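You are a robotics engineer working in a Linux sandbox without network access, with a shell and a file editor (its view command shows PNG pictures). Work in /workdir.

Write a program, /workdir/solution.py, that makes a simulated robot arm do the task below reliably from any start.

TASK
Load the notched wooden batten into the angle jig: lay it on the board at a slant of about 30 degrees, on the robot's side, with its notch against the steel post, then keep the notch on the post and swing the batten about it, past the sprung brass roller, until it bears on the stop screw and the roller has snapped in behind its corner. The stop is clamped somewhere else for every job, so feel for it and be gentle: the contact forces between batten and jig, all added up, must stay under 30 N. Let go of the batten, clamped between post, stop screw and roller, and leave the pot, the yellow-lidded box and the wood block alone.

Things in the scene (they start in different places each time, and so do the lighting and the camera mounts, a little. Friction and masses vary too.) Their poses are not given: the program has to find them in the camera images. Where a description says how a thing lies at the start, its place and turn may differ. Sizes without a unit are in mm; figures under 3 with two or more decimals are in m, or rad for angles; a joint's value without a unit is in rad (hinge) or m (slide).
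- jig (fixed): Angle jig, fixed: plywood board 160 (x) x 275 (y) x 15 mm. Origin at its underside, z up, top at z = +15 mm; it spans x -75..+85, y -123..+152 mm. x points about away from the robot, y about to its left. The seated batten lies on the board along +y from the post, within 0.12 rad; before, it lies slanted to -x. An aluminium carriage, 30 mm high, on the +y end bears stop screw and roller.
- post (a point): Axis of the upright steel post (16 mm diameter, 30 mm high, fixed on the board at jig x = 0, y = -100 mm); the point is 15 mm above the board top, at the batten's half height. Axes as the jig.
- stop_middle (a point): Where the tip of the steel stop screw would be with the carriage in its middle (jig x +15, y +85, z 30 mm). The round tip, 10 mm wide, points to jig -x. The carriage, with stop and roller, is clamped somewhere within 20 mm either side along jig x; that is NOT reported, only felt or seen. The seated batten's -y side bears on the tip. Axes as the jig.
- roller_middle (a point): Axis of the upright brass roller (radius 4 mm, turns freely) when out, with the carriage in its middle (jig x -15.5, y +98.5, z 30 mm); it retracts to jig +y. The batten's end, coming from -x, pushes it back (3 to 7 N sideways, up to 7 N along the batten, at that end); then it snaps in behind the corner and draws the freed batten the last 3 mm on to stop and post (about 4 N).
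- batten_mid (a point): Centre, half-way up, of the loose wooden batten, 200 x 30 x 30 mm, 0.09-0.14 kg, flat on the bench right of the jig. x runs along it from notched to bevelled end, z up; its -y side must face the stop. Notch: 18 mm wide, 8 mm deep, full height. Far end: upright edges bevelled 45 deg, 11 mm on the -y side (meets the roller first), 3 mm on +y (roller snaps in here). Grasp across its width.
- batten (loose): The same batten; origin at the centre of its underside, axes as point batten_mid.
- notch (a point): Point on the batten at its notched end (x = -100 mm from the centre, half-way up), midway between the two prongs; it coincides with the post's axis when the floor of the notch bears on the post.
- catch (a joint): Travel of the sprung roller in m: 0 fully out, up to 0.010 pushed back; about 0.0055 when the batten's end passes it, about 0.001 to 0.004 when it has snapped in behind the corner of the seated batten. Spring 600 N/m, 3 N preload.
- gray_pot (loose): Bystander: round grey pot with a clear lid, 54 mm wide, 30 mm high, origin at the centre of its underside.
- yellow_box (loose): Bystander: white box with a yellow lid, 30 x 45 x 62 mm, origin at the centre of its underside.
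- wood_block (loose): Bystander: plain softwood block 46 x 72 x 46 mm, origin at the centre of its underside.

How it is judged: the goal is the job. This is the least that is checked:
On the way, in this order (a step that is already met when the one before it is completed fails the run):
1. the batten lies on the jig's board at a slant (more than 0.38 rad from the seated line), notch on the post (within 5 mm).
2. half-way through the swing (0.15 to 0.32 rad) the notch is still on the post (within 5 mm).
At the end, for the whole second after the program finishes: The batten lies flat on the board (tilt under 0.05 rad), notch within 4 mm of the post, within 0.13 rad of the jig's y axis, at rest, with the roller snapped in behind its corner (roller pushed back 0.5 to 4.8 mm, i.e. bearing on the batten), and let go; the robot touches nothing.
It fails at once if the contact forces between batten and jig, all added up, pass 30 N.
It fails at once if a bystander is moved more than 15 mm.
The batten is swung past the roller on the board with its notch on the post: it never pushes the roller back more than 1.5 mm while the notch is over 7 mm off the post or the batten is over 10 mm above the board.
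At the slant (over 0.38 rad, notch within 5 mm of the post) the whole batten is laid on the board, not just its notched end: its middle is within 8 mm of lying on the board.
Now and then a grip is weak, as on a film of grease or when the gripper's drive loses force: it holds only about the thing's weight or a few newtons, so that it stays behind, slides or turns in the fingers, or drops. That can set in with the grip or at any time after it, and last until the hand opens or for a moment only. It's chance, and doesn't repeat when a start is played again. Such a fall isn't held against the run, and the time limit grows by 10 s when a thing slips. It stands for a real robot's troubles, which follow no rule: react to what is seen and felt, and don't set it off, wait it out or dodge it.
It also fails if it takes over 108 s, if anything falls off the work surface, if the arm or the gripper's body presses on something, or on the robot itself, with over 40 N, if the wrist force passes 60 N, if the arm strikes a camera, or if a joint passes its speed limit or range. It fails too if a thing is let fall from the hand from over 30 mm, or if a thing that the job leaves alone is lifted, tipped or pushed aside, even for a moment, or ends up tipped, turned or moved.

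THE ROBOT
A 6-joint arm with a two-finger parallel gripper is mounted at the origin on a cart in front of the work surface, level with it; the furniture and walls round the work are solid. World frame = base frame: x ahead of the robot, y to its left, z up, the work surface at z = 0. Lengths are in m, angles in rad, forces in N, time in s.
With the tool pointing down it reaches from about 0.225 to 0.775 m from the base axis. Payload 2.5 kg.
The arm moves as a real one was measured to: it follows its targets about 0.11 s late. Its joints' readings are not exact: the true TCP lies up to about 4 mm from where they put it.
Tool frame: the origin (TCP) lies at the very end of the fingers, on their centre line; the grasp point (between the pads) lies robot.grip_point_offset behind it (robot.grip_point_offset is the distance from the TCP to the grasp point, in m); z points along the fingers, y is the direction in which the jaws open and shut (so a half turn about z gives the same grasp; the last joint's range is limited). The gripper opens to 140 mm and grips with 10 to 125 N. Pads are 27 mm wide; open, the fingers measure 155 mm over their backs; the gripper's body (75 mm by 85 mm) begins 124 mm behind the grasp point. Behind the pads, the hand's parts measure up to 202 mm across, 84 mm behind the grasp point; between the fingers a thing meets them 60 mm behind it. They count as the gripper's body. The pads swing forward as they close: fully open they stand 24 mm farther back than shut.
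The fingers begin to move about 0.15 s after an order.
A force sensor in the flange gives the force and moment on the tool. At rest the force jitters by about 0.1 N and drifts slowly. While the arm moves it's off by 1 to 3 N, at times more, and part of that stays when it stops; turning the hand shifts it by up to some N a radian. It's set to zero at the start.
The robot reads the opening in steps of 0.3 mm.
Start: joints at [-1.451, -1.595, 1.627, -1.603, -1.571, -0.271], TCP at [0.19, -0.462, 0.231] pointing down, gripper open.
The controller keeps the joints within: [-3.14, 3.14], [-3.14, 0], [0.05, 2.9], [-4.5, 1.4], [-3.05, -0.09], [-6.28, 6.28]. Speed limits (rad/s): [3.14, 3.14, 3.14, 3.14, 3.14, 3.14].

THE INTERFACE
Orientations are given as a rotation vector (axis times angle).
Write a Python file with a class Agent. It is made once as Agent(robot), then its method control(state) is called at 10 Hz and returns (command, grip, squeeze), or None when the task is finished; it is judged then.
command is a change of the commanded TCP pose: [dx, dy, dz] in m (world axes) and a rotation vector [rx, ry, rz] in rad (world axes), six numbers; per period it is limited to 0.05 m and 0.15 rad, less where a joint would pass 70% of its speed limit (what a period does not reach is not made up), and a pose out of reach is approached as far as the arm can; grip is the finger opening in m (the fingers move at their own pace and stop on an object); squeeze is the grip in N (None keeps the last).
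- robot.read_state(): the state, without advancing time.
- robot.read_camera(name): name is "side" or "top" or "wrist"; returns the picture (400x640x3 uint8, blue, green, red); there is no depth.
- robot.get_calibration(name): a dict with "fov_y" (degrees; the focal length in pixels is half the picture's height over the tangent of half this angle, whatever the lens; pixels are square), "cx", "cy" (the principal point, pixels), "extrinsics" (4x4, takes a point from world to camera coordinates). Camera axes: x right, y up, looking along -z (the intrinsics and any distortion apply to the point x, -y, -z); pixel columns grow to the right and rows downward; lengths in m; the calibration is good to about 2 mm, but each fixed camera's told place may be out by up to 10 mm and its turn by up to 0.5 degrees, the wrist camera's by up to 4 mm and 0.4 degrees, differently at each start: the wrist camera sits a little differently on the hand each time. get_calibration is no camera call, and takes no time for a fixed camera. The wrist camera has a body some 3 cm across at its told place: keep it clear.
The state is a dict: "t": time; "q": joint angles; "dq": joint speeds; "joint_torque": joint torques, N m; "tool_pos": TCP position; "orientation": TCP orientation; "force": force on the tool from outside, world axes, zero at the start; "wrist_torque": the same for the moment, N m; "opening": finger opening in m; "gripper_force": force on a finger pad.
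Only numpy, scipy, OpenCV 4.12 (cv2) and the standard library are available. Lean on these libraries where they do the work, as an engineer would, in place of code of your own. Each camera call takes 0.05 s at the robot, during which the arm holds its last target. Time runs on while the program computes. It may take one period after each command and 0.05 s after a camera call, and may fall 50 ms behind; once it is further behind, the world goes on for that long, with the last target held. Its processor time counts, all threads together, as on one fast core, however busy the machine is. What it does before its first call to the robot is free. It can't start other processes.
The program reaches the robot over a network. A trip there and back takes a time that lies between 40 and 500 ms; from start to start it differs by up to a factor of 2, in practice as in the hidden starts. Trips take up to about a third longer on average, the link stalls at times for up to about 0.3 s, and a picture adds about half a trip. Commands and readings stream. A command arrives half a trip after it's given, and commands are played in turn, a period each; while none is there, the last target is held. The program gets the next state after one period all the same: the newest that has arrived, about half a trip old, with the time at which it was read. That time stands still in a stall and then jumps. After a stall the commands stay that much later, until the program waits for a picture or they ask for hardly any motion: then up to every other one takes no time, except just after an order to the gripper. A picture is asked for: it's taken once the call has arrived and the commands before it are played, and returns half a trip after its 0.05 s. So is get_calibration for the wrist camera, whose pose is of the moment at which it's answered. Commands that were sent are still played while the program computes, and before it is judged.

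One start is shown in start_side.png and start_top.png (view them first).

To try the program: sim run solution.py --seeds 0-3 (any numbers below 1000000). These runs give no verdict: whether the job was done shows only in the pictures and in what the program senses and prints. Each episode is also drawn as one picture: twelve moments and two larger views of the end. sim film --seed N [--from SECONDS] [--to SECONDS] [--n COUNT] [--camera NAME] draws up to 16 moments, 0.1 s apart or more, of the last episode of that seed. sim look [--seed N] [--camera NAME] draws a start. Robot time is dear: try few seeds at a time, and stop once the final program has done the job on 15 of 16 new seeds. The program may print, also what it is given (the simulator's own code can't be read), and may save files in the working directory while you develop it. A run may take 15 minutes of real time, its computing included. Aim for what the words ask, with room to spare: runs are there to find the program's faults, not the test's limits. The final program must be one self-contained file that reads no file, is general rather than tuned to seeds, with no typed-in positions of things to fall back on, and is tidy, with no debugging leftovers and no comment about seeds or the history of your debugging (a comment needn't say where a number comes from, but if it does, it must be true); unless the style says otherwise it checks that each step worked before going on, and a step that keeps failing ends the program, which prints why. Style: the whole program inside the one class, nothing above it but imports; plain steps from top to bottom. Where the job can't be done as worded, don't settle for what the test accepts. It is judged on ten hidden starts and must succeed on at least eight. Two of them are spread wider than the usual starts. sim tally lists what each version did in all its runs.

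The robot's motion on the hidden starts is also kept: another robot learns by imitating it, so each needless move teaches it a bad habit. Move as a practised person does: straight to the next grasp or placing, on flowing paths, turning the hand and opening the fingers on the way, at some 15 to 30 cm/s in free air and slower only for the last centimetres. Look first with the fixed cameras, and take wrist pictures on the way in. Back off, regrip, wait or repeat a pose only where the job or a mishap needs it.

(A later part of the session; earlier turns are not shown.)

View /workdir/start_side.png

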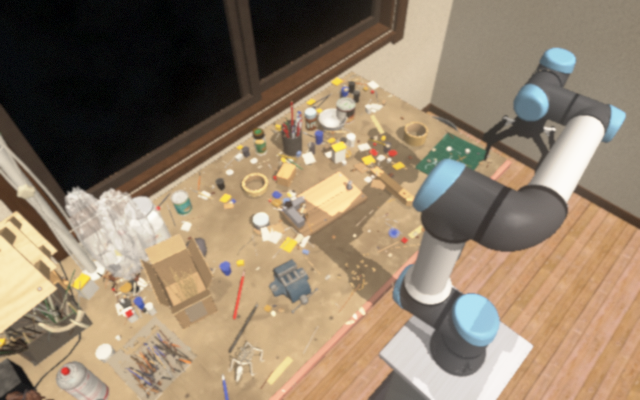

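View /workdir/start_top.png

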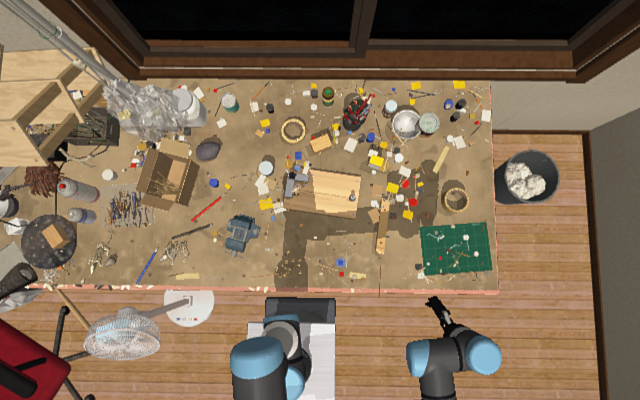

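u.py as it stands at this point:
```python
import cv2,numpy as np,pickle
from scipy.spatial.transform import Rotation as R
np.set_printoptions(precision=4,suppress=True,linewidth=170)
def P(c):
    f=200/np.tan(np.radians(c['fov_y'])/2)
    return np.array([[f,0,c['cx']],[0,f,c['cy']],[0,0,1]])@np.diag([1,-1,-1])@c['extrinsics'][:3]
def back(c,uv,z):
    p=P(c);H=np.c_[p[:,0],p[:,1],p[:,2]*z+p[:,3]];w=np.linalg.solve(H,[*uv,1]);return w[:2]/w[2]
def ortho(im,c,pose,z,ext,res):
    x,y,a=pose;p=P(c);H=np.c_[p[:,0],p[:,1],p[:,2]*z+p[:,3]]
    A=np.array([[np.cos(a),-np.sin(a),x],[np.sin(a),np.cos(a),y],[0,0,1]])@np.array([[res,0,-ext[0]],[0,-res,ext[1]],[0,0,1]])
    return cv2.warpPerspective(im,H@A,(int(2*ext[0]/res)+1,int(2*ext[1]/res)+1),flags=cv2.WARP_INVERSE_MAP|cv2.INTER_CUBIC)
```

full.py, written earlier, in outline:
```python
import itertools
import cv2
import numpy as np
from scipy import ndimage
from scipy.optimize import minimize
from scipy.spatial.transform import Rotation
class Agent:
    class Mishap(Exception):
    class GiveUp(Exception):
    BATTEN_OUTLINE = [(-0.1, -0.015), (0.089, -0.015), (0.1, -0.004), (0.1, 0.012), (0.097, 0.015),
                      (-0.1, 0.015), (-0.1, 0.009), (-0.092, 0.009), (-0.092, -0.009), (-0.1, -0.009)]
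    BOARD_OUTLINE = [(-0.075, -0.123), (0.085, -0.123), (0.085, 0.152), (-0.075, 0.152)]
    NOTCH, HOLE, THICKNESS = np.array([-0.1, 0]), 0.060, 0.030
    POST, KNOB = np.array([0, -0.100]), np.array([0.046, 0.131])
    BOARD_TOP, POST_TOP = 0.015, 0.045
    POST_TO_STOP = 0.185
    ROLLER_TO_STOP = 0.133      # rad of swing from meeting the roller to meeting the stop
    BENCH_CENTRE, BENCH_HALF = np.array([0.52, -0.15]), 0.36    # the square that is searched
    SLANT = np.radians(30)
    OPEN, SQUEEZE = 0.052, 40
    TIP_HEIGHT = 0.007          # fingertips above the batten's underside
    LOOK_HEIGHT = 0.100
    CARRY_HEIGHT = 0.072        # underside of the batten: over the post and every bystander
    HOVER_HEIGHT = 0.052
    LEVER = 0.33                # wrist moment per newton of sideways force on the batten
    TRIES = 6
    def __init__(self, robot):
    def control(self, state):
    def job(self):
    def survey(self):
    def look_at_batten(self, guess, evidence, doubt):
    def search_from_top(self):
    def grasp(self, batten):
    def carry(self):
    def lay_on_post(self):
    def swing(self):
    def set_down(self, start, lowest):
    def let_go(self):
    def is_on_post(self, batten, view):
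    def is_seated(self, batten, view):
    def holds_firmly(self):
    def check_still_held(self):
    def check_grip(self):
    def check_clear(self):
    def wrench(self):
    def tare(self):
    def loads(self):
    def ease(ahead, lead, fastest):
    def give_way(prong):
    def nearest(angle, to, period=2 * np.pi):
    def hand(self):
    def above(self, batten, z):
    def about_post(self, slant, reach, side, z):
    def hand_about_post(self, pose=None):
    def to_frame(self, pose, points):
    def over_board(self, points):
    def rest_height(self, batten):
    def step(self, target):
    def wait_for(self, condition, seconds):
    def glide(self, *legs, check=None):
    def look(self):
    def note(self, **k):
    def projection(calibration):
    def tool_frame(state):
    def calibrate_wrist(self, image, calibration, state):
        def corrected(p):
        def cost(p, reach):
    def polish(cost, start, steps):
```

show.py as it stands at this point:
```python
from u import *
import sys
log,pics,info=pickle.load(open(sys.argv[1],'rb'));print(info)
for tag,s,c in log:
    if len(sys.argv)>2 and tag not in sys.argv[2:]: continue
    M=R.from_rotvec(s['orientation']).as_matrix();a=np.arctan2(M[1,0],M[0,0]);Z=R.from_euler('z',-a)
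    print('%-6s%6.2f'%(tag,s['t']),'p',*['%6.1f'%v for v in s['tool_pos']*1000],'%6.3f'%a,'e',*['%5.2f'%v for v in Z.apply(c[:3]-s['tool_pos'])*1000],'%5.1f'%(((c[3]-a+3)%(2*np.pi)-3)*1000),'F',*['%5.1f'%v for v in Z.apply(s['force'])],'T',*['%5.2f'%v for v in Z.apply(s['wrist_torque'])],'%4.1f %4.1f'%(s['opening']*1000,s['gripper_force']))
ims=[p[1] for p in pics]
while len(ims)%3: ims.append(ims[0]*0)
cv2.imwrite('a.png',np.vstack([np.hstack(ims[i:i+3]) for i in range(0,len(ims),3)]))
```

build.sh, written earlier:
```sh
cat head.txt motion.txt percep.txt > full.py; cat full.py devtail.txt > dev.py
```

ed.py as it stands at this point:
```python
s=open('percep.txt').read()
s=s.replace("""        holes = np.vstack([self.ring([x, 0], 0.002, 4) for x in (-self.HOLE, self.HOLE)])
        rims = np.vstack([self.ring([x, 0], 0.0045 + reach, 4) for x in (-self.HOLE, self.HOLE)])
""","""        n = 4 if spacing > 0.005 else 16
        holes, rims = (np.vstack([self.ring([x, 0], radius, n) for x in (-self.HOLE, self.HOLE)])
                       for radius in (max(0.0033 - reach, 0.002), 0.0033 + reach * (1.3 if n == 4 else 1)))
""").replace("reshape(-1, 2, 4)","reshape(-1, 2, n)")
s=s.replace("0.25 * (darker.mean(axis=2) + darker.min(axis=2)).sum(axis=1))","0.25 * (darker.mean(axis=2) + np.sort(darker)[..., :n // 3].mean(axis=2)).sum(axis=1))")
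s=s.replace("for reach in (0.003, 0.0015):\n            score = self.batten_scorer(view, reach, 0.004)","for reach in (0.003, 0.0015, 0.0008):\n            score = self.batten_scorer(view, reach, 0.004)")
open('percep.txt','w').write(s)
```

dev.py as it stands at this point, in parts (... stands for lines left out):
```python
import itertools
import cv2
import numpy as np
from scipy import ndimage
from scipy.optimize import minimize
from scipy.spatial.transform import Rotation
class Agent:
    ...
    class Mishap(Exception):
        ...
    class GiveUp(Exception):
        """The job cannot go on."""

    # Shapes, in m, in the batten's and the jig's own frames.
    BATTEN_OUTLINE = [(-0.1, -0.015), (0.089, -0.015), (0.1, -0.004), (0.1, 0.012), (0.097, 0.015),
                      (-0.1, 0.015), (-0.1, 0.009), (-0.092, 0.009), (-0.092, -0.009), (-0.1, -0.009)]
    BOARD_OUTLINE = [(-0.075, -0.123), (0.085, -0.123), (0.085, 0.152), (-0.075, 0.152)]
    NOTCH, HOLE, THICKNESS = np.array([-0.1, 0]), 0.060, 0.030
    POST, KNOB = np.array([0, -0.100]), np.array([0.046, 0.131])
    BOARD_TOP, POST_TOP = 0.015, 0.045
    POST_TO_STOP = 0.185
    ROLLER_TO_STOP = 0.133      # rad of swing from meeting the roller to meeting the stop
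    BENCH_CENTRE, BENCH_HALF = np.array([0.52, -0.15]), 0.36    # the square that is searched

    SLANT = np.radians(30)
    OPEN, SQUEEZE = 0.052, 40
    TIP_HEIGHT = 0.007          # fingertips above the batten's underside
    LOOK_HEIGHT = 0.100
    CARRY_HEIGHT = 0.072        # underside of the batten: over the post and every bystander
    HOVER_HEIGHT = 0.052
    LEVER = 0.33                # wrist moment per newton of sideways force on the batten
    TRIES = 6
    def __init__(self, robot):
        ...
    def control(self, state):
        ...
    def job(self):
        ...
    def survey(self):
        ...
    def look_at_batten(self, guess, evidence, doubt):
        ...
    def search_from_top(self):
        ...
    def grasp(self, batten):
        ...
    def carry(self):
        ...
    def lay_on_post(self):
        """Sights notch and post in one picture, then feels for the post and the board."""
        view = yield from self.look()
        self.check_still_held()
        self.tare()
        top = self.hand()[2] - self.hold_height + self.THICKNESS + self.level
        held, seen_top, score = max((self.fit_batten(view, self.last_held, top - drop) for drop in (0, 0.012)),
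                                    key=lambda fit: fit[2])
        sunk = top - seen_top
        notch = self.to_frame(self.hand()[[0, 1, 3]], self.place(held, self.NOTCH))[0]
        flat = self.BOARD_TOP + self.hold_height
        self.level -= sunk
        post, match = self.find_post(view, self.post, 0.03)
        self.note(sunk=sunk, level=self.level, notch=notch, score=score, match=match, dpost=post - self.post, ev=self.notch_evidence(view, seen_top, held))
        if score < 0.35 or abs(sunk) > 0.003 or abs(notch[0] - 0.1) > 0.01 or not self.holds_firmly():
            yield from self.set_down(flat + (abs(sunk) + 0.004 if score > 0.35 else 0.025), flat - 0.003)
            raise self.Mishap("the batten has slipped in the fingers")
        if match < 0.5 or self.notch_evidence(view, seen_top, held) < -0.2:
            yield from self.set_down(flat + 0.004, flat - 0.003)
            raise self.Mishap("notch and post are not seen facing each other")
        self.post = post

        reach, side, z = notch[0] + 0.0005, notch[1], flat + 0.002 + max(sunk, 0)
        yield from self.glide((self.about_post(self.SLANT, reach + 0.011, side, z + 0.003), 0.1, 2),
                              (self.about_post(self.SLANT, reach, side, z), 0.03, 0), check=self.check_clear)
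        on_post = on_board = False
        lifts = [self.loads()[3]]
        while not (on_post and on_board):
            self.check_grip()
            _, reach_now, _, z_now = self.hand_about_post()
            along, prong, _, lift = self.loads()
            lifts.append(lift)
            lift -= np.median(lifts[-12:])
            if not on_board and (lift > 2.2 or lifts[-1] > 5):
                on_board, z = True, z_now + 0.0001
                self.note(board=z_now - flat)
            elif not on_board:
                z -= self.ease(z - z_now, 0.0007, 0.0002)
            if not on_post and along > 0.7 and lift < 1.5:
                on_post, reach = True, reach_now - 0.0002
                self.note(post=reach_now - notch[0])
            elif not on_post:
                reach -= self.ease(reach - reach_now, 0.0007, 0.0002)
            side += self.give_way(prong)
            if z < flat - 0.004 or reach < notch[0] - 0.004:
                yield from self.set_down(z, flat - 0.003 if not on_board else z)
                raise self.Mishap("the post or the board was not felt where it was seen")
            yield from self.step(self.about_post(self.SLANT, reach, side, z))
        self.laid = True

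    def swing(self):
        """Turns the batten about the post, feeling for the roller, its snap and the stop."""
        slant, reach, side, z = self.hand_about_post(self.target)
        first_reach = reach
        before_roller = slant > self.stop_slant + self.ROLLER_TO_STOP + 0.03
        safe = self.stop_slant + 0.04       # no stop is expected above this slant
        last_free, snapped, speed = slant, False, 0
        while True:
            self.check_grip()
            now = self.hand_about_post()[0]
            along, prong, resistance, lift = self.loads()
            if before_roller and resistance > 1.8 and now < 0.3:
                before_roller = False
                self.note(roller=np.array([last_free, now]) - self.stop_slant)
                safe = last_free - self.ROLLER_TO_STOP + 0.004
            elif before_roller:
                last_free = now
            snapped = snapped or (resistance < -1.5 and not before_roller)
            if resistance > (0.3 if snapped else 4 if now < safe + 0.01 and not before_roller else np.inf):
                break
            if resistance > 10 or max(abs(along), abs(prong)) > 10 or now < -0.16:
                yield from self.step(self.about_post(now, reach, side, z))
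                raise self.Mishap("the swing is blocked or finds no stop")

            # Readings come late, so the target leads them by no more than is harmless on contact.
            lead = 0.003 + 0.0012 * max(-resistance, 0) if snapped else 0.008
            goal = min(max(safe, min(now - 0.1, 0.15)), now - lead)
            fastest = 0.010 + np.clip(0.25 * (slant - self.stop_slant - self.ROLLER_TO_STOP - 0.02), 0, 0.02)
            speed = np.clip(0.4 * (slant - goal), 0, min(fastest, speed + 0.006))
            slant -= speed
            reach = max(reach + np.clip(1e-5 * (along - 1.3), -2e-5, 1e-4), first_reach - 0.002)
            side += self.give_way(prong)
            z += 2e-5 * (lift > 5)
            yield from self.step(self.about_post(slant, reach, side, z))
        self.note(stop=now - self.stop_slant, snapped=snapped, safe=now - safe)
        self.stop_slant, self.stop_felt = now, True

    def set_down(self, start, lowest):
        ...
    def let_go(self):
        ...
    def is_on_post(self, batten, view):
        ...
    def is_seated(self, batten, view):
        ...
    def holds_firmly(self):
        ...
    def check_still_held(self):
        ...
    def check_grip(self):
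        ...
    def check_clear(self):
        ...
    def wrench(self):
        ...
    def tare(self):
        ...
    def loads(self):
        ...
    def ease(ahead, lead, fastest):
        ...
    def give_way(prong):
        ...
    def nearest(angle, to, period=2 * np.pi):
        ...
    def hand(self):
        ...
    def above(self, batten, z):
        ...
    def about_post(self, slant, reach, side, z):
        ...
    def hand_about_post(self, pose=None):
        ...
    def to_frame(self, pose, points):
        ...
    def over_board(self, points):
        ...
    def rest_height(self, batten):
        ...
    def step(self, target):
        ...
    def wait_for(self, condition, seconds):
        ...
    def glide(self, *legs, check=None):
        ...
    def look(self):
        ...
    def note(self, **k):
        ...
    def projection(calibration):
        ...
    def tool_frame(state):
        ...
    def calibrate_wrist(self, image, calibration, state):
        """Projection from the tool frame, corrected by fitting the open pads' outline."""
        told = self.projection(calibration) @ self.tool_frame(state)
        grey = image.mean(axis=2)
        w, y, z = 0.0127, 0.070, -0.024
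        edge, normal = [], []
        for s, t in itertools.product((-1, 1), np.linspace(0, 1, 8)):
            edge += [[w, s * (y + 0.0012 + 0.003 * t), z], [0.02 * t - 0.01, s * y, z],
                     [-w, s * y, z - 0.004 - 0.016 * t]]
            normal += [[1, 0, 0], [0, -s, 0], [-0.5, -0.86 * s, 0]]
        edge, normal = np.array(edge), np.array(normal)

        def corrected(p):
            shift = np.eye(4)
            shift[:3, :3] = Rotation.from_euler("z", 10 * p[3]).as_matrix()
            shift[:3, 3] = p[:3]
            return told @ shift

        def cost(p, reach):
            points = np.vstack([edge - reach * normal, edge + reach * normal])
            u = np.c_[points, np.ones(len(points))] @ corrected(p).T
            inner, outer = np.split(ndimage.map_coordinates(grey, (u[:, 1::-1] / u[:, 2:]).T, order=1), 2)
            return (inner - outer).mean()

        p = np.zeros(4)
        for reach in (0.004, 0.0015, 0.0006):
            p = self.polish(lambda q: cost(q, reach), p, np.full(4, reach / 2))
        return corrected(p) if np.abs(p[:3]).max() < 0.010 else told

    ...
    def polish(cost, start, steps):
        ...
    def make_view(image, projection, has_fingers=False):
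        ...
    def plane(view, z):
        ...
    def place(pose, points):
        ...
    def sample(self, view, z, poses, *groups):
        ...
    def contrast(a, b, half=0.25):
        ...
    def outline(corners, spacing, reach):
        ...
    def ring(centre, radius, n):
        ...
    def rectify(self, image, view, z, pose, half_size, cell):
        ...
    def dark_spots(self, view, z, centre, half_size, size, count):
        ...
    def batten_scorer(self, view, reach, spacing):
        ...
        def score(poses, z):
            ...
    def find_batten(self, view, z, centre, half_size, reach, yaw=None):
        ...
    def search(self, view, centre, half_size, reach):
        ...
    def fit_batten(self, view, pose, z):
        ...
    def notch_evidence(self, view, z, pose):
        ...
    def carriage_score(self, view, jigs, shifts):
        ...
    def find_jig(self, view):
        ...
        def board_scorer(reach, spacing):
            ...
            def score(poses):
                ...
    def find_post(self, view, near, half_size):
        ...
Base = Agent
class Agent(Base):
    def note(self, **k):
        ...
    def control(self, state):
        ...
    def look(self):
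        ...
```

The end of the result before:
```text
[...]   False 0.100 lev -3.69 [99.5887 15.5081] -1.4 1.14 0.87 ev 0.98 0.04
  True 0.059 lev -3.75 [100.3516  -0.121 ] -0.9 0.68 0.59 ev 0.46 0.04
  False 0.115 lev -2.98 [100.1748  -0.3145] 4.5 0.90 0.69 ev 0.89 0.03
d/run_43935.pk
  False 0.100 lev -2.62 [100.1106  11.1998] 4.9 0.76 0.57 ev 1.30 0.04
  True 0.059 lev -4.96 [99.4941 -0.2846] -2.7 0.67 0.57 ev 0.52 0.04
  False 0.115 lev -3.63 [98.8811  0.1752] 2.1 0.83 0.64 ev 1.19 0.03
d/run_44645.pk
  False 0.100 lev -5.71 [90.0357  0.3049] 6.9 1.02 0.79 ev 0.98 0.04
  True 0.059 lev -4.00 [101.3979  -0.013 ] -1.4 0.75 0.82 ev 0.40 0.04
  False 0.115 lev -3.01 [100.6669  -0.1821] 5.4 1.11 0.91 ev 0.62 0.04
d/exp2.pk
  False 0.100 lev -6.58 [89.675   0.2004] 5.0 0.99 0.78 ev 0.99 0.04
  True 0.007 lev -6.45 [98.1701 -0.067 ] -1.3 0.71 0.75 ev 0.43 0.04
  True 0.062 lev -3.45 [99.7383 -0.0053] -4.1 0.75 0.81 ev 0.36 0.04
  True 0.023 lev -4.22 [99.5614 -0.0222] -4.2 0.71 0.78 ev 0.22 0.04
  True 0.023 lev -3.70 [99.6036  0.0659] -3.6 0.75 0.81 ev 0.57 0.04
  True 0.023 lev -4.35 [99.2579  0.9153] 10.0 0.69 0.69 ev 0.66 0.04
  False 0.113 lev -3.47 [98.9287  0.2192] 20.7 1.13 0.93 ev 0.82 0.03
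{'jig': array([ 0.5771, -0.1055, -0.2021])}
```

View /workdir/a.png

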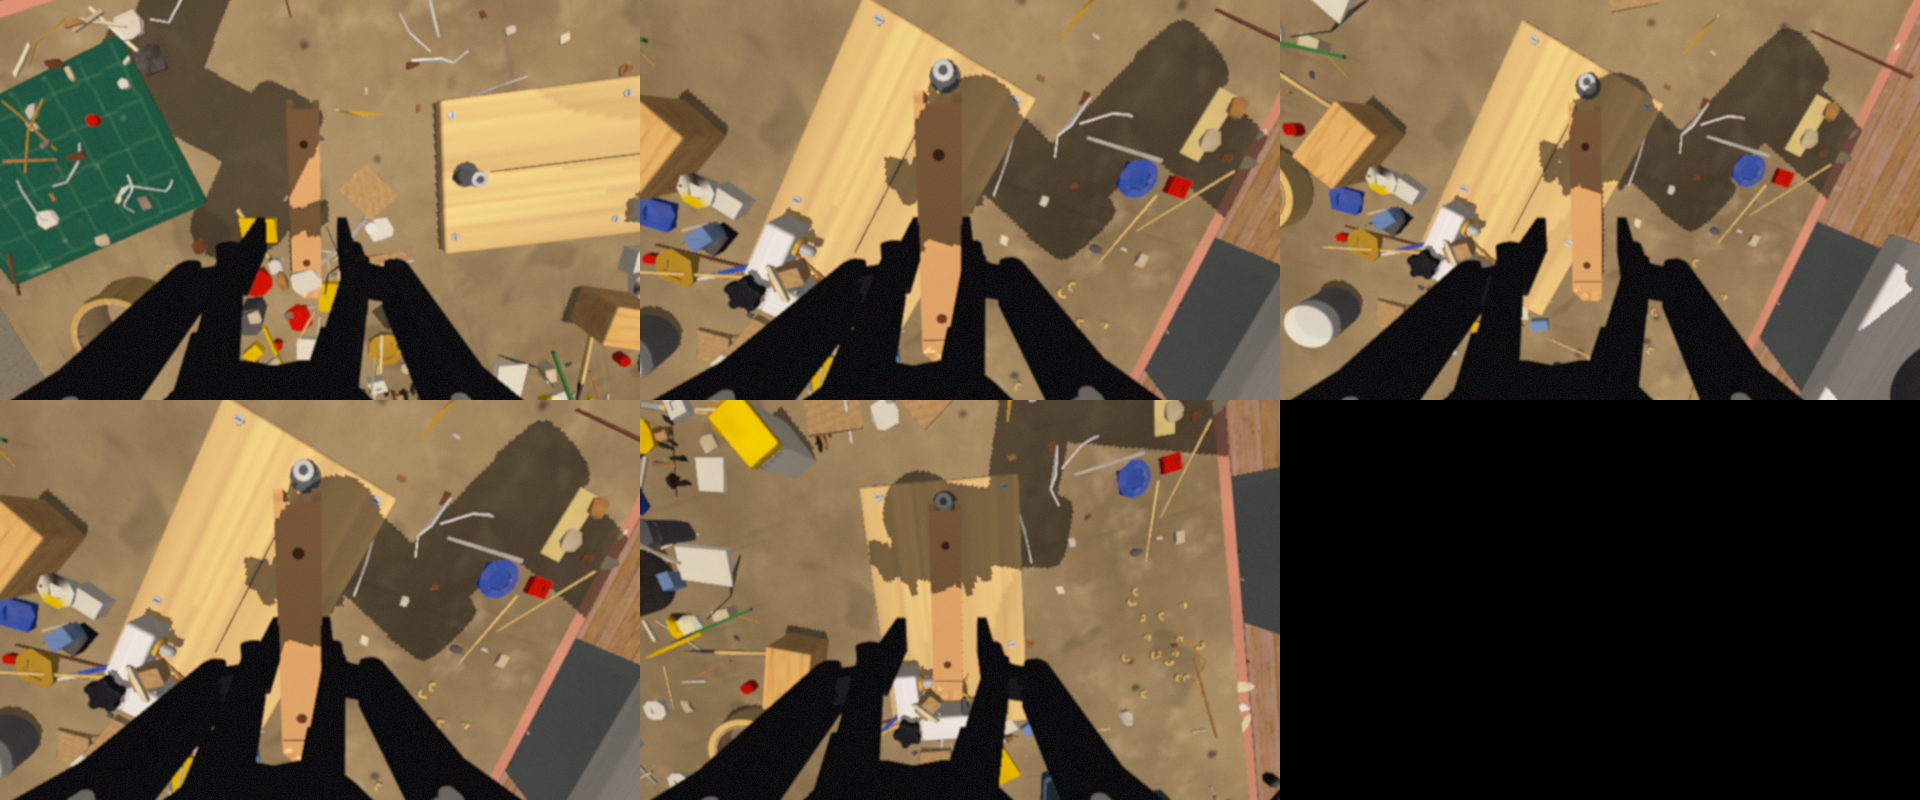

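```bash
cd /workdir; cat > t6.py <<'E'
from u import *
import glob,sys
from full import Agent
A=Agent(None);A.level=float(sys.argv[1])
for f in sys.argv[2:]:
  log,pics,info=pickle.load(open(f,'rb'));M=[];y=[]
  for tag,im,Pm,st in pics:
    v=A.make_view(im,Pm,True);T=A.tool_frame(st);a=np.arctan2(T[1,0],T[0,0])
    p,m=A.find_post(v,A.place(info['jig'],A.POST)[0],.015)
    if m>.6: M.append(np.c_[np.eye(2),[[np.cos(a),-np.sin(a)],[np.sin(a),np.cos(a)]]]);y.append(p)
  if len(M)>1:
    M=np.vstack(M);y=np.hstack(y);x=np.linalg.lstsq(M,y)[0];print(f,len(y)//2,x[2:]*1000,(M@x-y)*1000)
E
python3 t6.py -0.0033 d/run_*.pk d/exp2.pk; python3 show.py d/run_44645.pk grasp lay_on swing let_go
```

```text
d/run_43420.pk 5 [-0.9346  0.612 ] [ 0.017   0.0985 -0.0491  0.0445 -0.2386 -0.0058  0.0884  0.1094  0.1823 -0.2466]
d/run_43610.pk 2 [ 0.1774 -0.1184] [ 0.  0.  0. -0.]
d/run_43935.pk 3 [-0.8436  0.4764] [ 0.0463  0.016  -0.1546  0.0357  0.1083 -0.0517]
d/run_44645.pk 3 [-1.2013  0.1899] [ 0.1087  0.1189 -0.4944 -0.0544  0.3857 -0.0644]
d/exp2.pk 7 [-1.4045  0.3899] [ 0.1373  0.0611 -0.0383  0.218  -0.1408 -0.1914 -0.4497 -0.1662 -0.1921 -0.0791 -0.0757  0.3938  0.7593 -0.2361]
{'jig': array([ 0.524 , -0.0997, -0.1593])}
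grasp   2.88 p  503.9 -341.8  104.8  0.182 e 12.46  2.33 -5.97  52.9 F   0.4   2.1  -1.1 T  0.03 -0.17 -0.00 51.9  0.0
grasp   3.42 p  516.0 -337.2  100.0  0.235 e -1.93 -0.06 -10.14   1.5 F   0.0   0.6   0.3 T -0.02  0.00 -0.00 51.9  0.0
grasp   3.53 p  515.9 -337.2  100.0  0.235 e -5.04 -0.15 -26.92   3.9 F   0.2   0.8  -0.0 T -0.01  0.00  0.01 51.9  0.0
grasp   3.64 p  515.9 -337.3   99.8  0.235 e -8.11 -0.20 -46.38   6.3 F  -0.0   0.8   0.8 T -0.01  0.00 -0.01 51.9  0.0
grasp   3.74 p  515.6 -337.5   97.3  0.235 e -9.44 -0.11 -59.99   7.2 F  -0.0   0.8   1.3 T -0.04 -0.03 -0.01 51.9  0.0
grasp   3.84 p  514.1 -338.1   88.4  0.237 e -8.09  0.12 -61.43   6.0 F  -0.2   2.0   2.5 T -0.02 -0.03 -0.01 51.9  0.0
grasp   3.95 p  511.1 -338.9   71.0  0.239 e -5.00  0.19 -53.15   3.6 F   0.8   1.5   1.1 T -0.02  0.00 -0.00 51.9  0.0
grasp   4.02 p  509.1 -339.3   58.6  0.240 e -2.96  0.11 -47.90   2.2 F  -0.0   1.3  -1.4 T -0.01  0.04 -0.00 51.9  0.0
grasp   4.09 p  507.4 -339.6   45.8  0.241 e -1.26  0.03 -38.40   1.0 F   0.5   0.4  -0.4 T -0.03  0.03  0.00 51.9  0.0
grasp   4.17 p  506.4 -339.7   34.5  0.242 e -0.27 -0.08 -27.54   0.4 F  -1.8   1.8   0.2 T -0.02  0.01 -0.01 51.9  0.0
grasp   4.33 p  506.2 -339.9   19.1  0.242 e  0.01 -0.03 -12.07   0.0 F   1.4   1.1  -0.3 T -0.01  0.01  0.01 51.9  0.0
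grasp   4.42 p  506.1 -339.8   12.5  0.243 e  0.08 -0.11 -5.55   0.0 F  -0.2   1.6   0.1 T -0.04  0.01  0.02 51.9  0.0
grasp   4.54 p  506.1 -339.8    8.2  0.243 e  0.08 -0.12 -1.18   0.0 F  -0.2   1.4   0.5 T -0.03  0.01  0.00 51.9  0.0
grasp   4.65 p  506.1 -339.8    7.1  0.243 e  0.04 -0.06 -0.11   0.0 F   0.5   1.3   0.7 T -0.03  0.00  0.00 51.9  0.0
grasp   4.72 p  506.2 -339.9    7.0  0.243 e  0.02 -0.02 -0.01   0.0 F   0.4   1.4   0.9 T -0.03  0.01  0.00 47.8  0.0
grasp   4.73 p  506.2 -339.9    7.0  0.243 e  0.02 -0.02 -0.00   0.0 F   0.5   1.7   1.1 T -0.03  0.01  0.00 46.1  0.0
lay_on  7.12 p  468.7 -103.0   73.3 -1.119 e -14.51  4.19 -14.27 -87.6 F  -0.0   1.6  -0.2 T  0.01  0.10 -0.01 28.1 41.0
lay_on  7.24 p  466.7  -91.7   66.0 -1.184 e -3.45  0.80 -7.36 -22.8 F   0.1  -0.2  -1.0 T  0.03  0.14 -0.00 28.1 41.0
lay_on  7.73 p  466.0  -88.1   58.9 -1.207 e  0.57  0.18 -2.94  -0.0 F   0.2  -0.1  -1.1 T -0.02 -0.00 -0.00 28.1 41.0
lay_on  7.83 p  466.1  -88.1   58.9 -1.207 e  1.52  0.40 -8.66   0.0 F   0.2  -0.1  -1.2 T -0.02 -0.00 -0.00 28.1 41.0
lay_on  7.93 p  466.1  -88.1   58.8 -1.207 e  2.70  0.68 -15.83   0.0 F   0.3  -0.4  -0.9 T -0.02 -0.01  0.00 28.1 41.0
lay_on  8.03 p  466.2  -88.3   58.3 -1.207 e  3.73  0.91 -22.51   0.0 F   0.3  -0.1  -0.4 T -0.01  0.01  0.00 28.1 41.0
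lay_on  8.09 p  466.3  -88.4   57.0 -1.207 e  4.53  1.09 -26.95   0.0 F  -0.3  -0.2  -0.2 T -0.02  0.00 -0.01 28.1 41.0
lay_on  8.21 p  466.7  -89.0   53.2 -1.207 e  4.39  0.98 -25.84  -0.0 F  -0.1  -0.4  -1.0 T -0.01  0.01 -0.00 28.1 41.0
lay_on  8.33 p  467.4  -90.1   45.3 -1.207 e  4.04  0.71 -18.60  -0.0 F   0.5  -0.0  -1.0 T -0.01  0.01  0.00 28.1 41.0
lay_on  8.43 p  468.1  -91.1   38.2 -1.207 e  4.82  0.48 -12.03   0.0 F   1.2   0.5  -1.5 T -0.02  0.01  0.01 28.1 41.0
lay_on  8.53 p  468.6  -91.9   32.1 -1.207 e  6.47  0.30 -6.64   0.0 F   0.3   0.2  -1.2 T -0.01 -0.00  0.01 28.1 41.0
lay_on  8.62 p  468.9  -92.4   28.9 -1.207 e  8.50  0.20 -4.12   0.0 F   0.9  -0.7  -2.0 T -0.01 -0.00  0.02 28.1 41.0
lay_on  8.69 p  469.1  -92.9   27.4 -1.207 e  9.86  0.17 -3.11   0.0 F   0.7  -0.5  -1.4 T -0.00  0.01  0.01 28.1 41.0
lay_on  8.82 p  469.8  -94.5   26.4 -1.207 e  8.99  0.08 -2.38  -0.0 F   1.1   0.1  -1.2 T -0.02  0.04  0.01 28.1 41.0
lay_on  8.94 p  470.8  -97.2   25.6 -1.207 e  6.22  0.06 -1.60  -0.0 F   0.2   0.3  -1.6 T -0.02  0.01 -0.00 28.1 41.0
lay_on  8.98 p  471.2  -98.2   25.3 -1.207 e  5.15  0.06 -1.30  -0.0 F   0.3   0.2  -1.1 T -0.01  0.00 -0.01 28.1 41.0
lay_on  9.13 p  472.4 -101.3   24.4 -1.207 e  1.80  0.07 -0.51   0.0 F   0.6  -0.3  -1.6 T -0.00 -0.03 -0.01 28.1 41.0
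lay_on  9.23 p  472.8 -102.5   24.0 -1.207 e  0.63  0.08 -0.37   0.1 F   0.6  -0.3  -1.4 T -0.01 -0.01  0.01 28.1 41.0
lay_on  9.30 p  472.9 -102.8   23.9 -1.207 e  0.46  0.08 -0.45   0.1 F   0.6  -0.3  -1.6 T -0.00  0.00  0.01 28.1 41.0
lay_on  9.38 p  473.0 -102.9   23.9 -1.207 e  0.47  0.07 -0.53   0.0 F   0.4  -0.4  -1.4 T -0.00 -0.00  0.00 28.1 41.0
lay_on  9.54 p  473.0 -102.9   23.8 -1.207 e  0.54  0.06 -0.54   0.0 F   0.6  -0.6  -1.5 T  0.00 -0.00  0.00 28.1 41.0
lay_on  9.62 p  473.0 -103.0   23.7 -1.207 e  0.59  0.06 -0.53   0.0 F   0.3  -0.5  -1.3 T -0.01 -0.00  0.01 28.1 41.0
lay_on  9.73 p  473.1 -103.1   23.5 -1.207 e  0.56  0.07 -0.47   0.0 F   0.5  -0.7  -1.2 T -0.01  0.01  0.00 28.1 41.0
lay_on  9.82 p  473.1 -103.2   23.4 -1.207 e  0.54  0.06 -0.50   0.0 F   0.1  -0.6  -1.5 T -0.01 -0.00  0.01 28.1 41.0
lay_on  9.88 p  473.1 -103.3   23.3 -1.207 e  0.56  0.06 -0.54   0.0 F   0.4  -0.6  -1.3 T -0.01 -0.01  0.00 28.1 41.0
lay_on 10.02 p  473.2 -103.4   23.1 -1.207 e  0.51  0.07 -0.48   0.0 F   0.5  -0.5  -1.5 T -0.01  0.01 -0.00 28.1 41.0
lay_on 10.12 p  473.2 -103.5   23.0 -1.207 e  0.54  0.06 -0.50  -0.0 F   0.2  -0.6   0.1 T -0.09  0.18  0.02 28.1 41.2
lay_on 10.23 p  473.3 -103.6   22.9 -1.207 e  0.54  0.01  0.10  -0.0 F  -0.7  -1.3   2.4 T -0.26  0.48 -0.00 28.1 41.4
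lay_on 10.32 p  473.4 -103.6   22.9 -1.206 e  0.55 -0.03  0.12  -0.0 F  -1.4  -1.0   3.6 T -0.35  0.68 -0.01 28.1 41.6
lay_on 10.40 p  473.4 -103.7   22.9 -1.206 e  0.58 -0.06  0.15  -0.1 F  -3.1  -2.2   7.2 T -0.69  1.22 -0.03 28.1 41.9
lay_on 10.53 p  473.5 -103.7   22.9 -1.206 e  0.60 -0.11  0.17  -0.2 F  -4.6  -3.0   9.6 T -0.99  1.76 -0.04 28.1 42.2
lay_on 10.62 p  473.4 -103.7   23.0 -1.206 e  0.65 -0.06  0.09  -0.2 F  -2.7  -1.1   2.5 T -0.25  1.15 -0.02 28.1 41.4
lay_on 10.73 p  473.5 -103.7   23.0 -1.206 e  0.20 -0.06  0.07  -0.2 F  -3.2  -0.3   1.5 T -0.03  1.19 -0.03 28.1 41.3
swing  10.83 p  473.5 -103.8   23.0 -1.206 e  0.15  0.54  0.07  -6.2 F  -3.6  -0.5   2.1 T -0.09  1.37 -0.03 28.1 41.3
swing  10.87 p  473.5 -103.8   23.0 -1.206 e  0.13  1.75  0.08 -18.2 F  -3.7  -0.5   2.0 T -0.09  1.44 -0.04 28.1 41.4
swing  11.03 p  473.5 -103.8   23.0 -1.206 e  0.14  3.56  0.08 -36.2 F  -3.5  -0.3   2.2 T -0.10  1.51 -0.03 28.1 41.4
swing  11.09 p  473.5 -103.7   23.0 -1.206 e  0.31  5.95  0.07 -60.3 F  -2.7  -0.0   1.1 T  0.06  1.11 -0.03 28.1 41.3
swing  11.20 p  473.6 -103.6   23.0 -1.209 e  0.52  8.79  0.07 -87.5 F  -1.8  -0.3   1.0 T -0.12  0.73  0.08 28.1 41.3
swing  11.33 p  474.7 -103.2   23.0 -1.221 e  0.70 10.65  0.07 -105.4 F  -1.2  -1.5   0.6 T -0.25  0.64  0.05 28.1 41.2
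swing  11.43 p  476.2 -102.7   23.0 -1.237 e  0.83 12.11  0.08 -119.4 F  -1.6  -1.4   1.2 T -0.41  0.56 -0.00 28.1 41.2
swing  11.51 p  477.6 -102.2   23.0 -1.253 e  1.00 13.58  0.08 -133.4 F  -0.8  -2.0   1.0 T -0.57  0.54 -0.04 28.1 41.2
swing  11.60 p  479.9 -101.4   23.0 -1.277 e  1.07 14.17  0.09 -139.4 F  -1.1  -1.7  -0.0 T -0.39  0.44 -0.02 28.1 41.2
swing  11.74 p  484.0 -100.3   22.9 -1.319 e  0.92 12.98  0.10 -127.8 F  -1.0  -0.7   0.4 T -0.27  0.36 -0.01 28.1 41.1
swing  11.83 p  486.7  -99.6   22.9 -1.346 e  0.95 13.22  0.11 -130.4 F   0.3  -0.7   0.0 T -0.21  0.29 -0.00 28.1 41.1
swing  11.93 p  489.7  -99.0   22.9 -1.376 e  0.94 13.21  0.11 -130.4 F  -0.1  -0.6   0.0 T -0.14  0.23  0.01 28.1 41.1
swing  12.03 p  492.4  -98.5   22.9 -1.404 e  0.96 13.40  0.10 -132.3 F   0.4  -0.3  -1.3 T -0.10  0.18  0.02 28.1 41.1
swing  12.13 p  495.6  -98.0   22.9 -1.436 e  0.77 11.91  0.11 -117.5 F  -0.2  -0.3  -2.3 T -0.06  0.14 -0.01 28.1 41.0
swing  12.23 p  498.7  -97.6   22.9 -1.466 e  0.56  9.96  0.10 -98.1 F   1.0   0.6  -0.9 T -0.04  0.12 -0.01 28.1 41.0
swing  12.32 p  501.4  -97.4   22.9 -1.494 e  0.42  8.38  0.11 -82.4 F   0.7  -0.3  -1.2 T -0.03  0.08  0.01 28.1 41.0
swing  12.43 p  504.6  -97.2   22.9 -1.525 e  0.31  7.00  0.10 -68.8 F   0.8  -0.7  -1.1 T -0.01  0.08 -0.00 28.1 41.0
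swing  12.53 p  506.7  -97.1   22.9 -1.546 e  0.27  6.37  0.11 -62.7 F   1.0  -0.4  -1.7 T -0.01  0.06  0.00 28.1 41.0
swing  12.62 p  508.0  -97.1   22.9 -1.559 e  0.26  6.22  0.10 -61.3 F   1.2  -1.0  -1.0 T  0.01  0.02  0.02 28.1 41.0
swing  12.72 p  509.1  -97.1   22.9 -1.570 e  0.26  6.14  0.10 -60.2 F   1.1  -0.6  -0.7 T -0.02  0.01  0.02 28.1 41.0
swing  12.82 p  510.8  -97.1   22.9 -1.587 e  0.22  5.50  0.10 -53.6 F   0.5  -1.1  -0.6 T -0.01  0.04  0.01 28.1 41.0
swing  12.91 p  512.1  -97.2   23.0 -1.600 e  0.21  5.17  0.09 -50.6 F   0.7  -0.7  -1.4 T -0.02  0.04  0.02 28.1 41.0
swing  13.03 p  513.6  -97.2   22.9 -1.615 e  0.19  4.64  0.10 -45.3 F   0.5  -0.6  -0.9 T -0.02  0.04  0.00 28.1 41.0
swing  13.13 p  514.5  -97.3   22.9 -1.626 e  0.16  4.77  0.18 -43.9 F   0.9  -4.1   1.0 T -1.16 -0.02  0.37 28.1 41.3
swing  13.22 p  515.3  -97.3   22.8 -1.635 e  0.17  4.96  0.20 -44.7 F   0.9  -5.5   1.5 T -1.57 -0.03  0.46 28.1 41.3
swing  13.34 p  516.3  -97.4   22.8 -1.647 e  0.16  4.95  0.23 -43.1 F   1.1  -6.4   2.5 T -2.04 -0.04  0.55 28.1 41.4
swing  13.40 p  517.0  -97.5   22.8 -1.653 e  0.19  5.26  0.21 -47.1 F   1.7  -3.6  -0.0 T -1.01 -0.10  0.31 28.1 41.1
swing  13.47 p  517.9  -97.5   22.8 -1.660 e  0.21  5.39  0.20 -50.2 F   1.2  -2.2  -1.7 T -0.41 -0.09  0.03 28.1 41.0
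swing  13.64 p  519.7  -97.7   22.8 -1.678 e  0.18  4.62  0.22 -42.5 F   0.4  -1.9  -1.0 T -0.67 -0.00 -0.08 28.1 41.1
swing  13.72 p  520.5  -97.8   22.8 -1.686 e  0.19  4.75  0.22 -43.7 F   0.6  -2.8  -1.5 T -0.77  0.02 -0.08 28.1 41.1
swing  13.81 p  521.3  -97.9   22.8 -1.694 e  0.19  4.49  0.23 -41.1 F   0.5  -2.4  -0.9 T -0.76  0.03 -0.06 28.1 41.1
swing  13.93 p  522.4  -98.1   22.8 -1.706 e  0.17  3.67  0.24 -32.8 F   0.2  -1.8  -1.3 T -0.73  0.04 -0.02 28.1 41.1
swing  14.04 p  523.6  -98.2   22.8 -1.718 e  0.14  2.71  0.24 -23.3 F   0.2  -2.7  -1.5 T -0.73  0.06 -0.01 28.1 41.1
swing  14.10 p  524.1  -98.3   22.8 -1.723 e  0.15  2.27  0.25 -18.9 F   0.4  -2.1  -1.1 T -0.75  0.08 -0.01 28.1 41.1
swing  14.17 p  524.7  -98.4   22.8 -1.729 e  0.14  1.79  0.25 -14.1 F   0.4  -1.6  -0.8 T -0.71  0.07 -0.02 28.1 41.1
swing  14.33 p  525.6  -98.5   22.8 -1.737 e  0.15  0.98  0.25  -6.5 F  -0.5  -1.4  -1.9 T -0.38  0.12 -0.11 28.1 41.0
swing  14.38 p  525.8  -98.6   22.8 -1.739 e  0.15  0.90  0.24  -6.2 F   0.1  -0.8  -2.4 T -0.18  0.13 -0.16 28.1 40.9
swing  14.53 p  526.2  -98.6   22.8 -1.742 e  0.16  0.59  0.23  -4.1 F  -0.1   0.3  -3.7 T  0.28  0.17 -0.26 28.1 40.9
swing  14.64 p  526.4  -98.7   22.8 -1.743 e  0.16  0.53  0.20  -4.2 F  -0.7   1.0  -3.5 T  0.45  0.20 -0.34 28.1 40.9
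swing  14.68 p  526.4  -98.7   22.9 -1.743 e  0.16  0.58  0.19  -4.8 F  -0.3   1.5  -3.8 T  0.52  0.22 -0.35 28.1 40.8
swing  14.84 p  526.7  -98.7   22.9 -1.745 e  0.17  0.49  0.17  -4.7 F  -0.2   2.1  -4.4 T  0.83  0.27 -0.44 28.1 40.8
swing  14.93 p  526.8  -98.8   22.9 -1.746 e  0.16  0.50  0.14  -5.5 F  -0.7   2.5  -4.5 T  0.93  0.31 -0.50 28.1 40.8
swing  14.98 p  526.9  -98.8   22.9 -1.746 e  0.17  0.56  0.13  -6.2 F  -0.5   2.3  -4.0 T  0.96  0.31 -0.50 28.1 40.8
swing  15.13 p  527.0  -98.8   22.9 -1.748 e  0.17  0.52  0.14  -6.0 F  -0.6   2.2  -4.0 T  1.01  0.32 -0.51 28.1 40.8
swing  15.20 p  527.1  -98.8   22.9 -1.749 e  0.17  0.55  0.13  -6.2 F  -1.0   2.1  -4.2 T  0.98  0.35 -0.49 28.1 40.8
swing  15.31 p  527.3  -98.8   22.9 -1.751 e  0.17  0.51  0.13  -5.8 F  -0.9   2.4  -3.9 T  0.96  0.35 -0.47 28.1 40.9
swing  15.43 p  527.4  -98.9   22.9 -1.752 e  0.17  0.50  0.12  -5.3 F  -0.8   1.2  -2.6 T  0.59  0.38 -0.41 28.1 40.9
swing  15.50 p  527.4  -98.9   22.9 -1.753 e  0.18  0.52  0.13  -5.1 F  -1.2   0.3  -1.8 T  0.37  0.38 -0.36 28.1 41.0
swing  15.63 p  527.5  -98.9   22.9 -1.755 e  0.18  0.48  0.13  -3.8 F  -1.2  -1.2  -0.8 T -0.06  0.38 -0.24 28.1 41.1
swing  15.74 p  527.6  -98.9   22.9 -1.756 e  0.18  0.45  0.14  -2.7 F  -1.0  -1.9   0.0 T -0.42  0.38 -0.13 28.1 41.1
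let_go 15.81 p  527.6  -98.9   22.9 -1.757 e  0.18  0.42  0.14  -2.0 F  -1.0  -2.4   0.1 T -0.60  0.36 -0.09 28.1 41.2
let_go 15.93 p  527.6  -98.9   22.9 -1.758 e  0.18  0.39  0.15  -1.1 F  -0.7  -3.2   1.0 T -0.80  0.36 -0.00 28.1 41.2
let_go 16.03 p  527.6  -98.9   22.9 -1.758 e  0.18  0.37  0.15  -0.6 F  -0.9  -3.7   1.4 T -0.92  0.35  0.04 28.1 41.2
let_go 16.13 p  527.6  -98.9   22.9 -1.759 e  0.18  0.36  0.15  -0.3 F  -0.9  -3.7   1.4 T -0.97  0.36  0.08 28.1 41.2
let_go 16.21 p  527.6  -98.9   22.9 -1.759 e  0.18  0.36  0.15  -0.2 F  -0.9  -3.6   1.5 T -0.98  0.36  0.08 28.1 41.2
```

```bash
cd /workdir; cat > ed.py <<'E'
def sub(f,*pairs):
    s=open(f).read()
    for a,b in pairs:
        assert a in s,a
        s=s.replace(a,b)
    open(f,'w').write(s)
E
python3 - <<'E'
from ed import sub
sub('percep.txt',("0.0127, 0.070, -0.024","0.0127, 0.070, -0.027"))
sub('head.txt',("0.046, 0.131","0.0475, 0.131"),("    ROLLER_TO_STOP = 0.133      # rad of swing from meeting the roller to meeting the stop\n","    ROLLER_SLANT, ROLLER_RATE = 0.130, 0.852    # the roller is met at ROLLER_SLANT + ROLLER_RATE * the stop's slant\n"))
sub('motion.txt',
("        before_roller = slant > self.stop_slant + self.ROLLER_TO_STOP + 0.03\n","        roller = self.ROLLER_SLANT + self.ROLLER_RATE * self.stop_slant\n        before_roller = slant > roller + 0.03\n"),
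("safe = last_free - self.ROLLER_TO_STOP + 0.004","safe = (last_free - self.ROLLER_SLANT) / self.ROLLER_RATE + 0.005"),
("slant - self.stop_slant - self.ROLLER_TO_STOP - 0.02","slant - roller - 0.01"),
("        sunk = top - seen_top\n","        sunk = top - seen_top - 0.001\n"),
("self.level -= sunk","self.level += seen_top - top"),
("abs(sunk) > 0.003 or","not -0.006 < sunk < 0.004 or"),
("z -= self.ease(z - z_now, 0.0007, 0.0002)","z -= self.ease(z - z_now, 0.00065, 0.0002)"),
)
E
sh build.sh; rm d/run_*; sim run dev.py --seeds 4-9 | grep -v drawn
```

```text
seed 4: ran (19.99 s, 0.4 s of it while the program computed)
  peaks (forces smoothed over 0.04 s; joint_speed as a share of its limit): {'wrist_N': 7.02, 'joint_speed': 0.54}
  printed:
    run_43034.pk
      9.1 {'sunk': -0.35, 'level': -1.19, 'notch': [99.8, 0.14], 'score': 0.61, 'match': 0.82, 'dpost': [0.02, 2.69], 'ev': 0.31}
      11.3 {'post': 0.11}
      11.9 {'board': 0.24}
      14.1 {'roller': [154.86, 143.47]}
      16.9 {'stop': 11.83, 'snapped': 1.0, 'safe': -17.05}
      18.5 {'short': -2.69}
      18.5 {'gap': [0.26, -1.14], 'match': 0.88}
    The batten is clamped between post, stop screw and roller.
    look_a 2.7 grasp 1.6 carry 3.2 lay_on 3.0 swing 4.9 let_go 0.4 look_a 0.9  0.1
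    Fz max 2.8
seed 5: ran (17.44 s, 0.38 s of it while the program computed)
  peaks (forces smoothed over 0.04 s; joint_speed as a share of its limit): {'wrist_N': 8.06, 'joint_speed': 0.46}
  printed:
    run_43856.pk
      7.5 {'sunk': 3.59, 'level': -6.31, 'notch': [99.99, 0.17], 'score': 0.58, 'match': 0.85, 'dpost': [0.33, 1.29], 'ev': 0.18}
      9.1 {'post': 1.32}
      9.2 {'board': 5.59}
      11.0 {'roller': [138.71, 122.73]}
      14.1 {'stop': 8.11, 'snapped': 0.0, 'safe': -23.59}
      15.9 {'short': 4.85}
      15.9 {'gap': [0.11, 0.26], 'match': 0.88}
    The batten is clamped between post, stop screw and roller.
    look_a 2.0 grasp 1.5 carry 2.1 lay_on 1.8 swing 4.8 let_go 0.5 look_a 0.9  0.1
    Fz max 2.8
seed 6: ran (17.99 s, 0.4 s of it while the program computed)
  peaks (forces smoothed over 0.04 s; joint_speed as a share of its limit): {'wrist_N': 6.91, 'joint_speed': 0.54}
  printed:
    run_42638.pk
      7.2 {'sunk': -0.61, 'level': -1.82, 'notch': [100.39, 0.1], 'score': 0.86, 'match': 0.92, 'dpost': [-0.36, -0.36], 'ev': 0.04}
      9.6 {'post': -0.11}
      9.7 {'board': 0.92}
      12.4 {'roller': [149.54, 130.57]}
      14.9 {'stop': -1.04, 'snapped': 1.0, 'safe': -10.81}
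      16.5 {'short': 2.31}
      16.5 {'gap': [0.47, -0.51], 'match': 0.91}
    The batten is clamped between post, stop screw and roller.
    look_a 1.9 grasp 1.4 carry 2.5 lay_on 2.6 swing 5.1 let_go 0.4 look_a 0.9  0.1
    Fz max 4.1
seed 7: ran (34.39 s, 0.78 s of it while the program computed)
  peaks (forces smoothed over 0.04 s; joint_speed as a share of its limit): {'wrist_N': 15.38, 'joint_speed': 0.4}
  printed:
    run_42118.pk
      8.2 {'sunk': 4.23, 'level': -6.33, 'notch': [100.46, 0.63], 'score': 0.51, 'match': 0.83, 'dpost': [1.9, -0.02], 'ev': 0.45}
    12.4 s: the batten has slipped in the fingers
      14.4 {'short': 486.45}
    17.2 s: the batten has left the fingers
      19.0 {'short': 496.03}
      21.8 {'sunk': 0.85, 'level': -1.27, 'notch': [100.87, 0.13], 'score': 0.47, 'match': 0.81, 'dpost': [1.07, 0.61], 'ev': 0.39}
      24.7 {'post': -0.25}
      25.9 {'board': 0.25}
      28.0 {'roller': [134.21, 118.0]}
      31.0 {'stop': -1.1, 'snapped': 1.0, 'safe': -18.26}
      32.8 {'short': 2.95}
      32.8 {'gap': [0.37, -0.81], 'match': 0.84}
    The batten is clamped between post, stop screw and roller.
    look_a 2.1 grasp 1.6 carry 2.3 lay_on 4.3 let_go 0.6 look_a 0.9 grasp 1.6 carry 0.6 lay_on 0.1 let_go 0.6 look_a 0.7 grasp 1.6 carry 0.6 lay_on 4.2 swing 5.0 let_go 0.5 look_a 0.9  0.1
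    Fz max 11.4
seed 8: ran (18.71 s, 0.33 s of it while the program computed)
  peaks (forces smoothed over 0.04 s; joint_speed as a share of its limit): {'wrist_N': 6.77, 'joint_speed': 0.51}
  printed:
    run_43414.pk
      7.7 {'sunk': 0.36, 'level': -1.99, 'notch': [99.64, 0.37], 'score': 0.47, 'match': 0.92, 'dpost': [-0.74, 0.34], 'ev': 0.25}
      10.1 {'post': 0.07}
      10.2 {'board': 1.34}
      12.9 {'roller': [159.95, 146.6]}
      15.6 {'stop': 13.43, 'snapped': 1.0, 'safe': -12.43}
      17.2 {'short': 2.98}
      17.2 {'gap': [0.27, -0.22], 'match': 0.93}
    The batten is clamped between post, stop screw and roller.
    look_a 2.1 grasp 1.5 carry 2.7 lay_on 2.6 swing 5.3 let_go 0.4 look_a 0.9  0.1
    Fz max 4.2
seed 9: ran (28.66 s, 0.61 s of it while the program computed)
  peaks (forces smoothed over 0.04 s; joint_speed as a share of its limit): {'wrist_N': 13.06, 'joint_speed': 0.52}
  printed:
    run_43887.pk
      8.3 {'sunk': 4.54, 'level': -6.4, 'notch': [99.31, 0.67], 'score': 0.74, 'match': 0.87, 'dpost': [0.79, -0.96], 'ev': 0.29}
    11.9 s: the batten has slipped in the fingers
      13.6 {'short': 570.68}
      16.4 {'sunk': -0.72, 'level': -0.15, 'notch': [100.04, 0.41], 'score': 0.73, 'match': 0.84, 'dpost': [-0.33, -0.24], 'ev': 0.24}
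      18.9 {'post': 0.05}
      19.6 {'board': 0.19}
      22.0 {'roller': [151.47, 139.24]}
      25.4 {'stop': -1.82, 'snapped': 1.0, 'safe': -24.55}
      27.1 {'short': 1.88}
      27.1 {'gap': [0.42, -1.19], 'match': 0.87}
    The batten is clamped between post, stop screw and roller.
    look_a 2.2 grasp 1.5 carry 2.9 lay_on 3.6 let_go 0.5 look_a 0.9 grasp 1.5 carry 0.6 lay_on 3.3 swing 5.7 let_go 0.5 look_a 0.9  0.1
    Fz max 11.1
6 run
```

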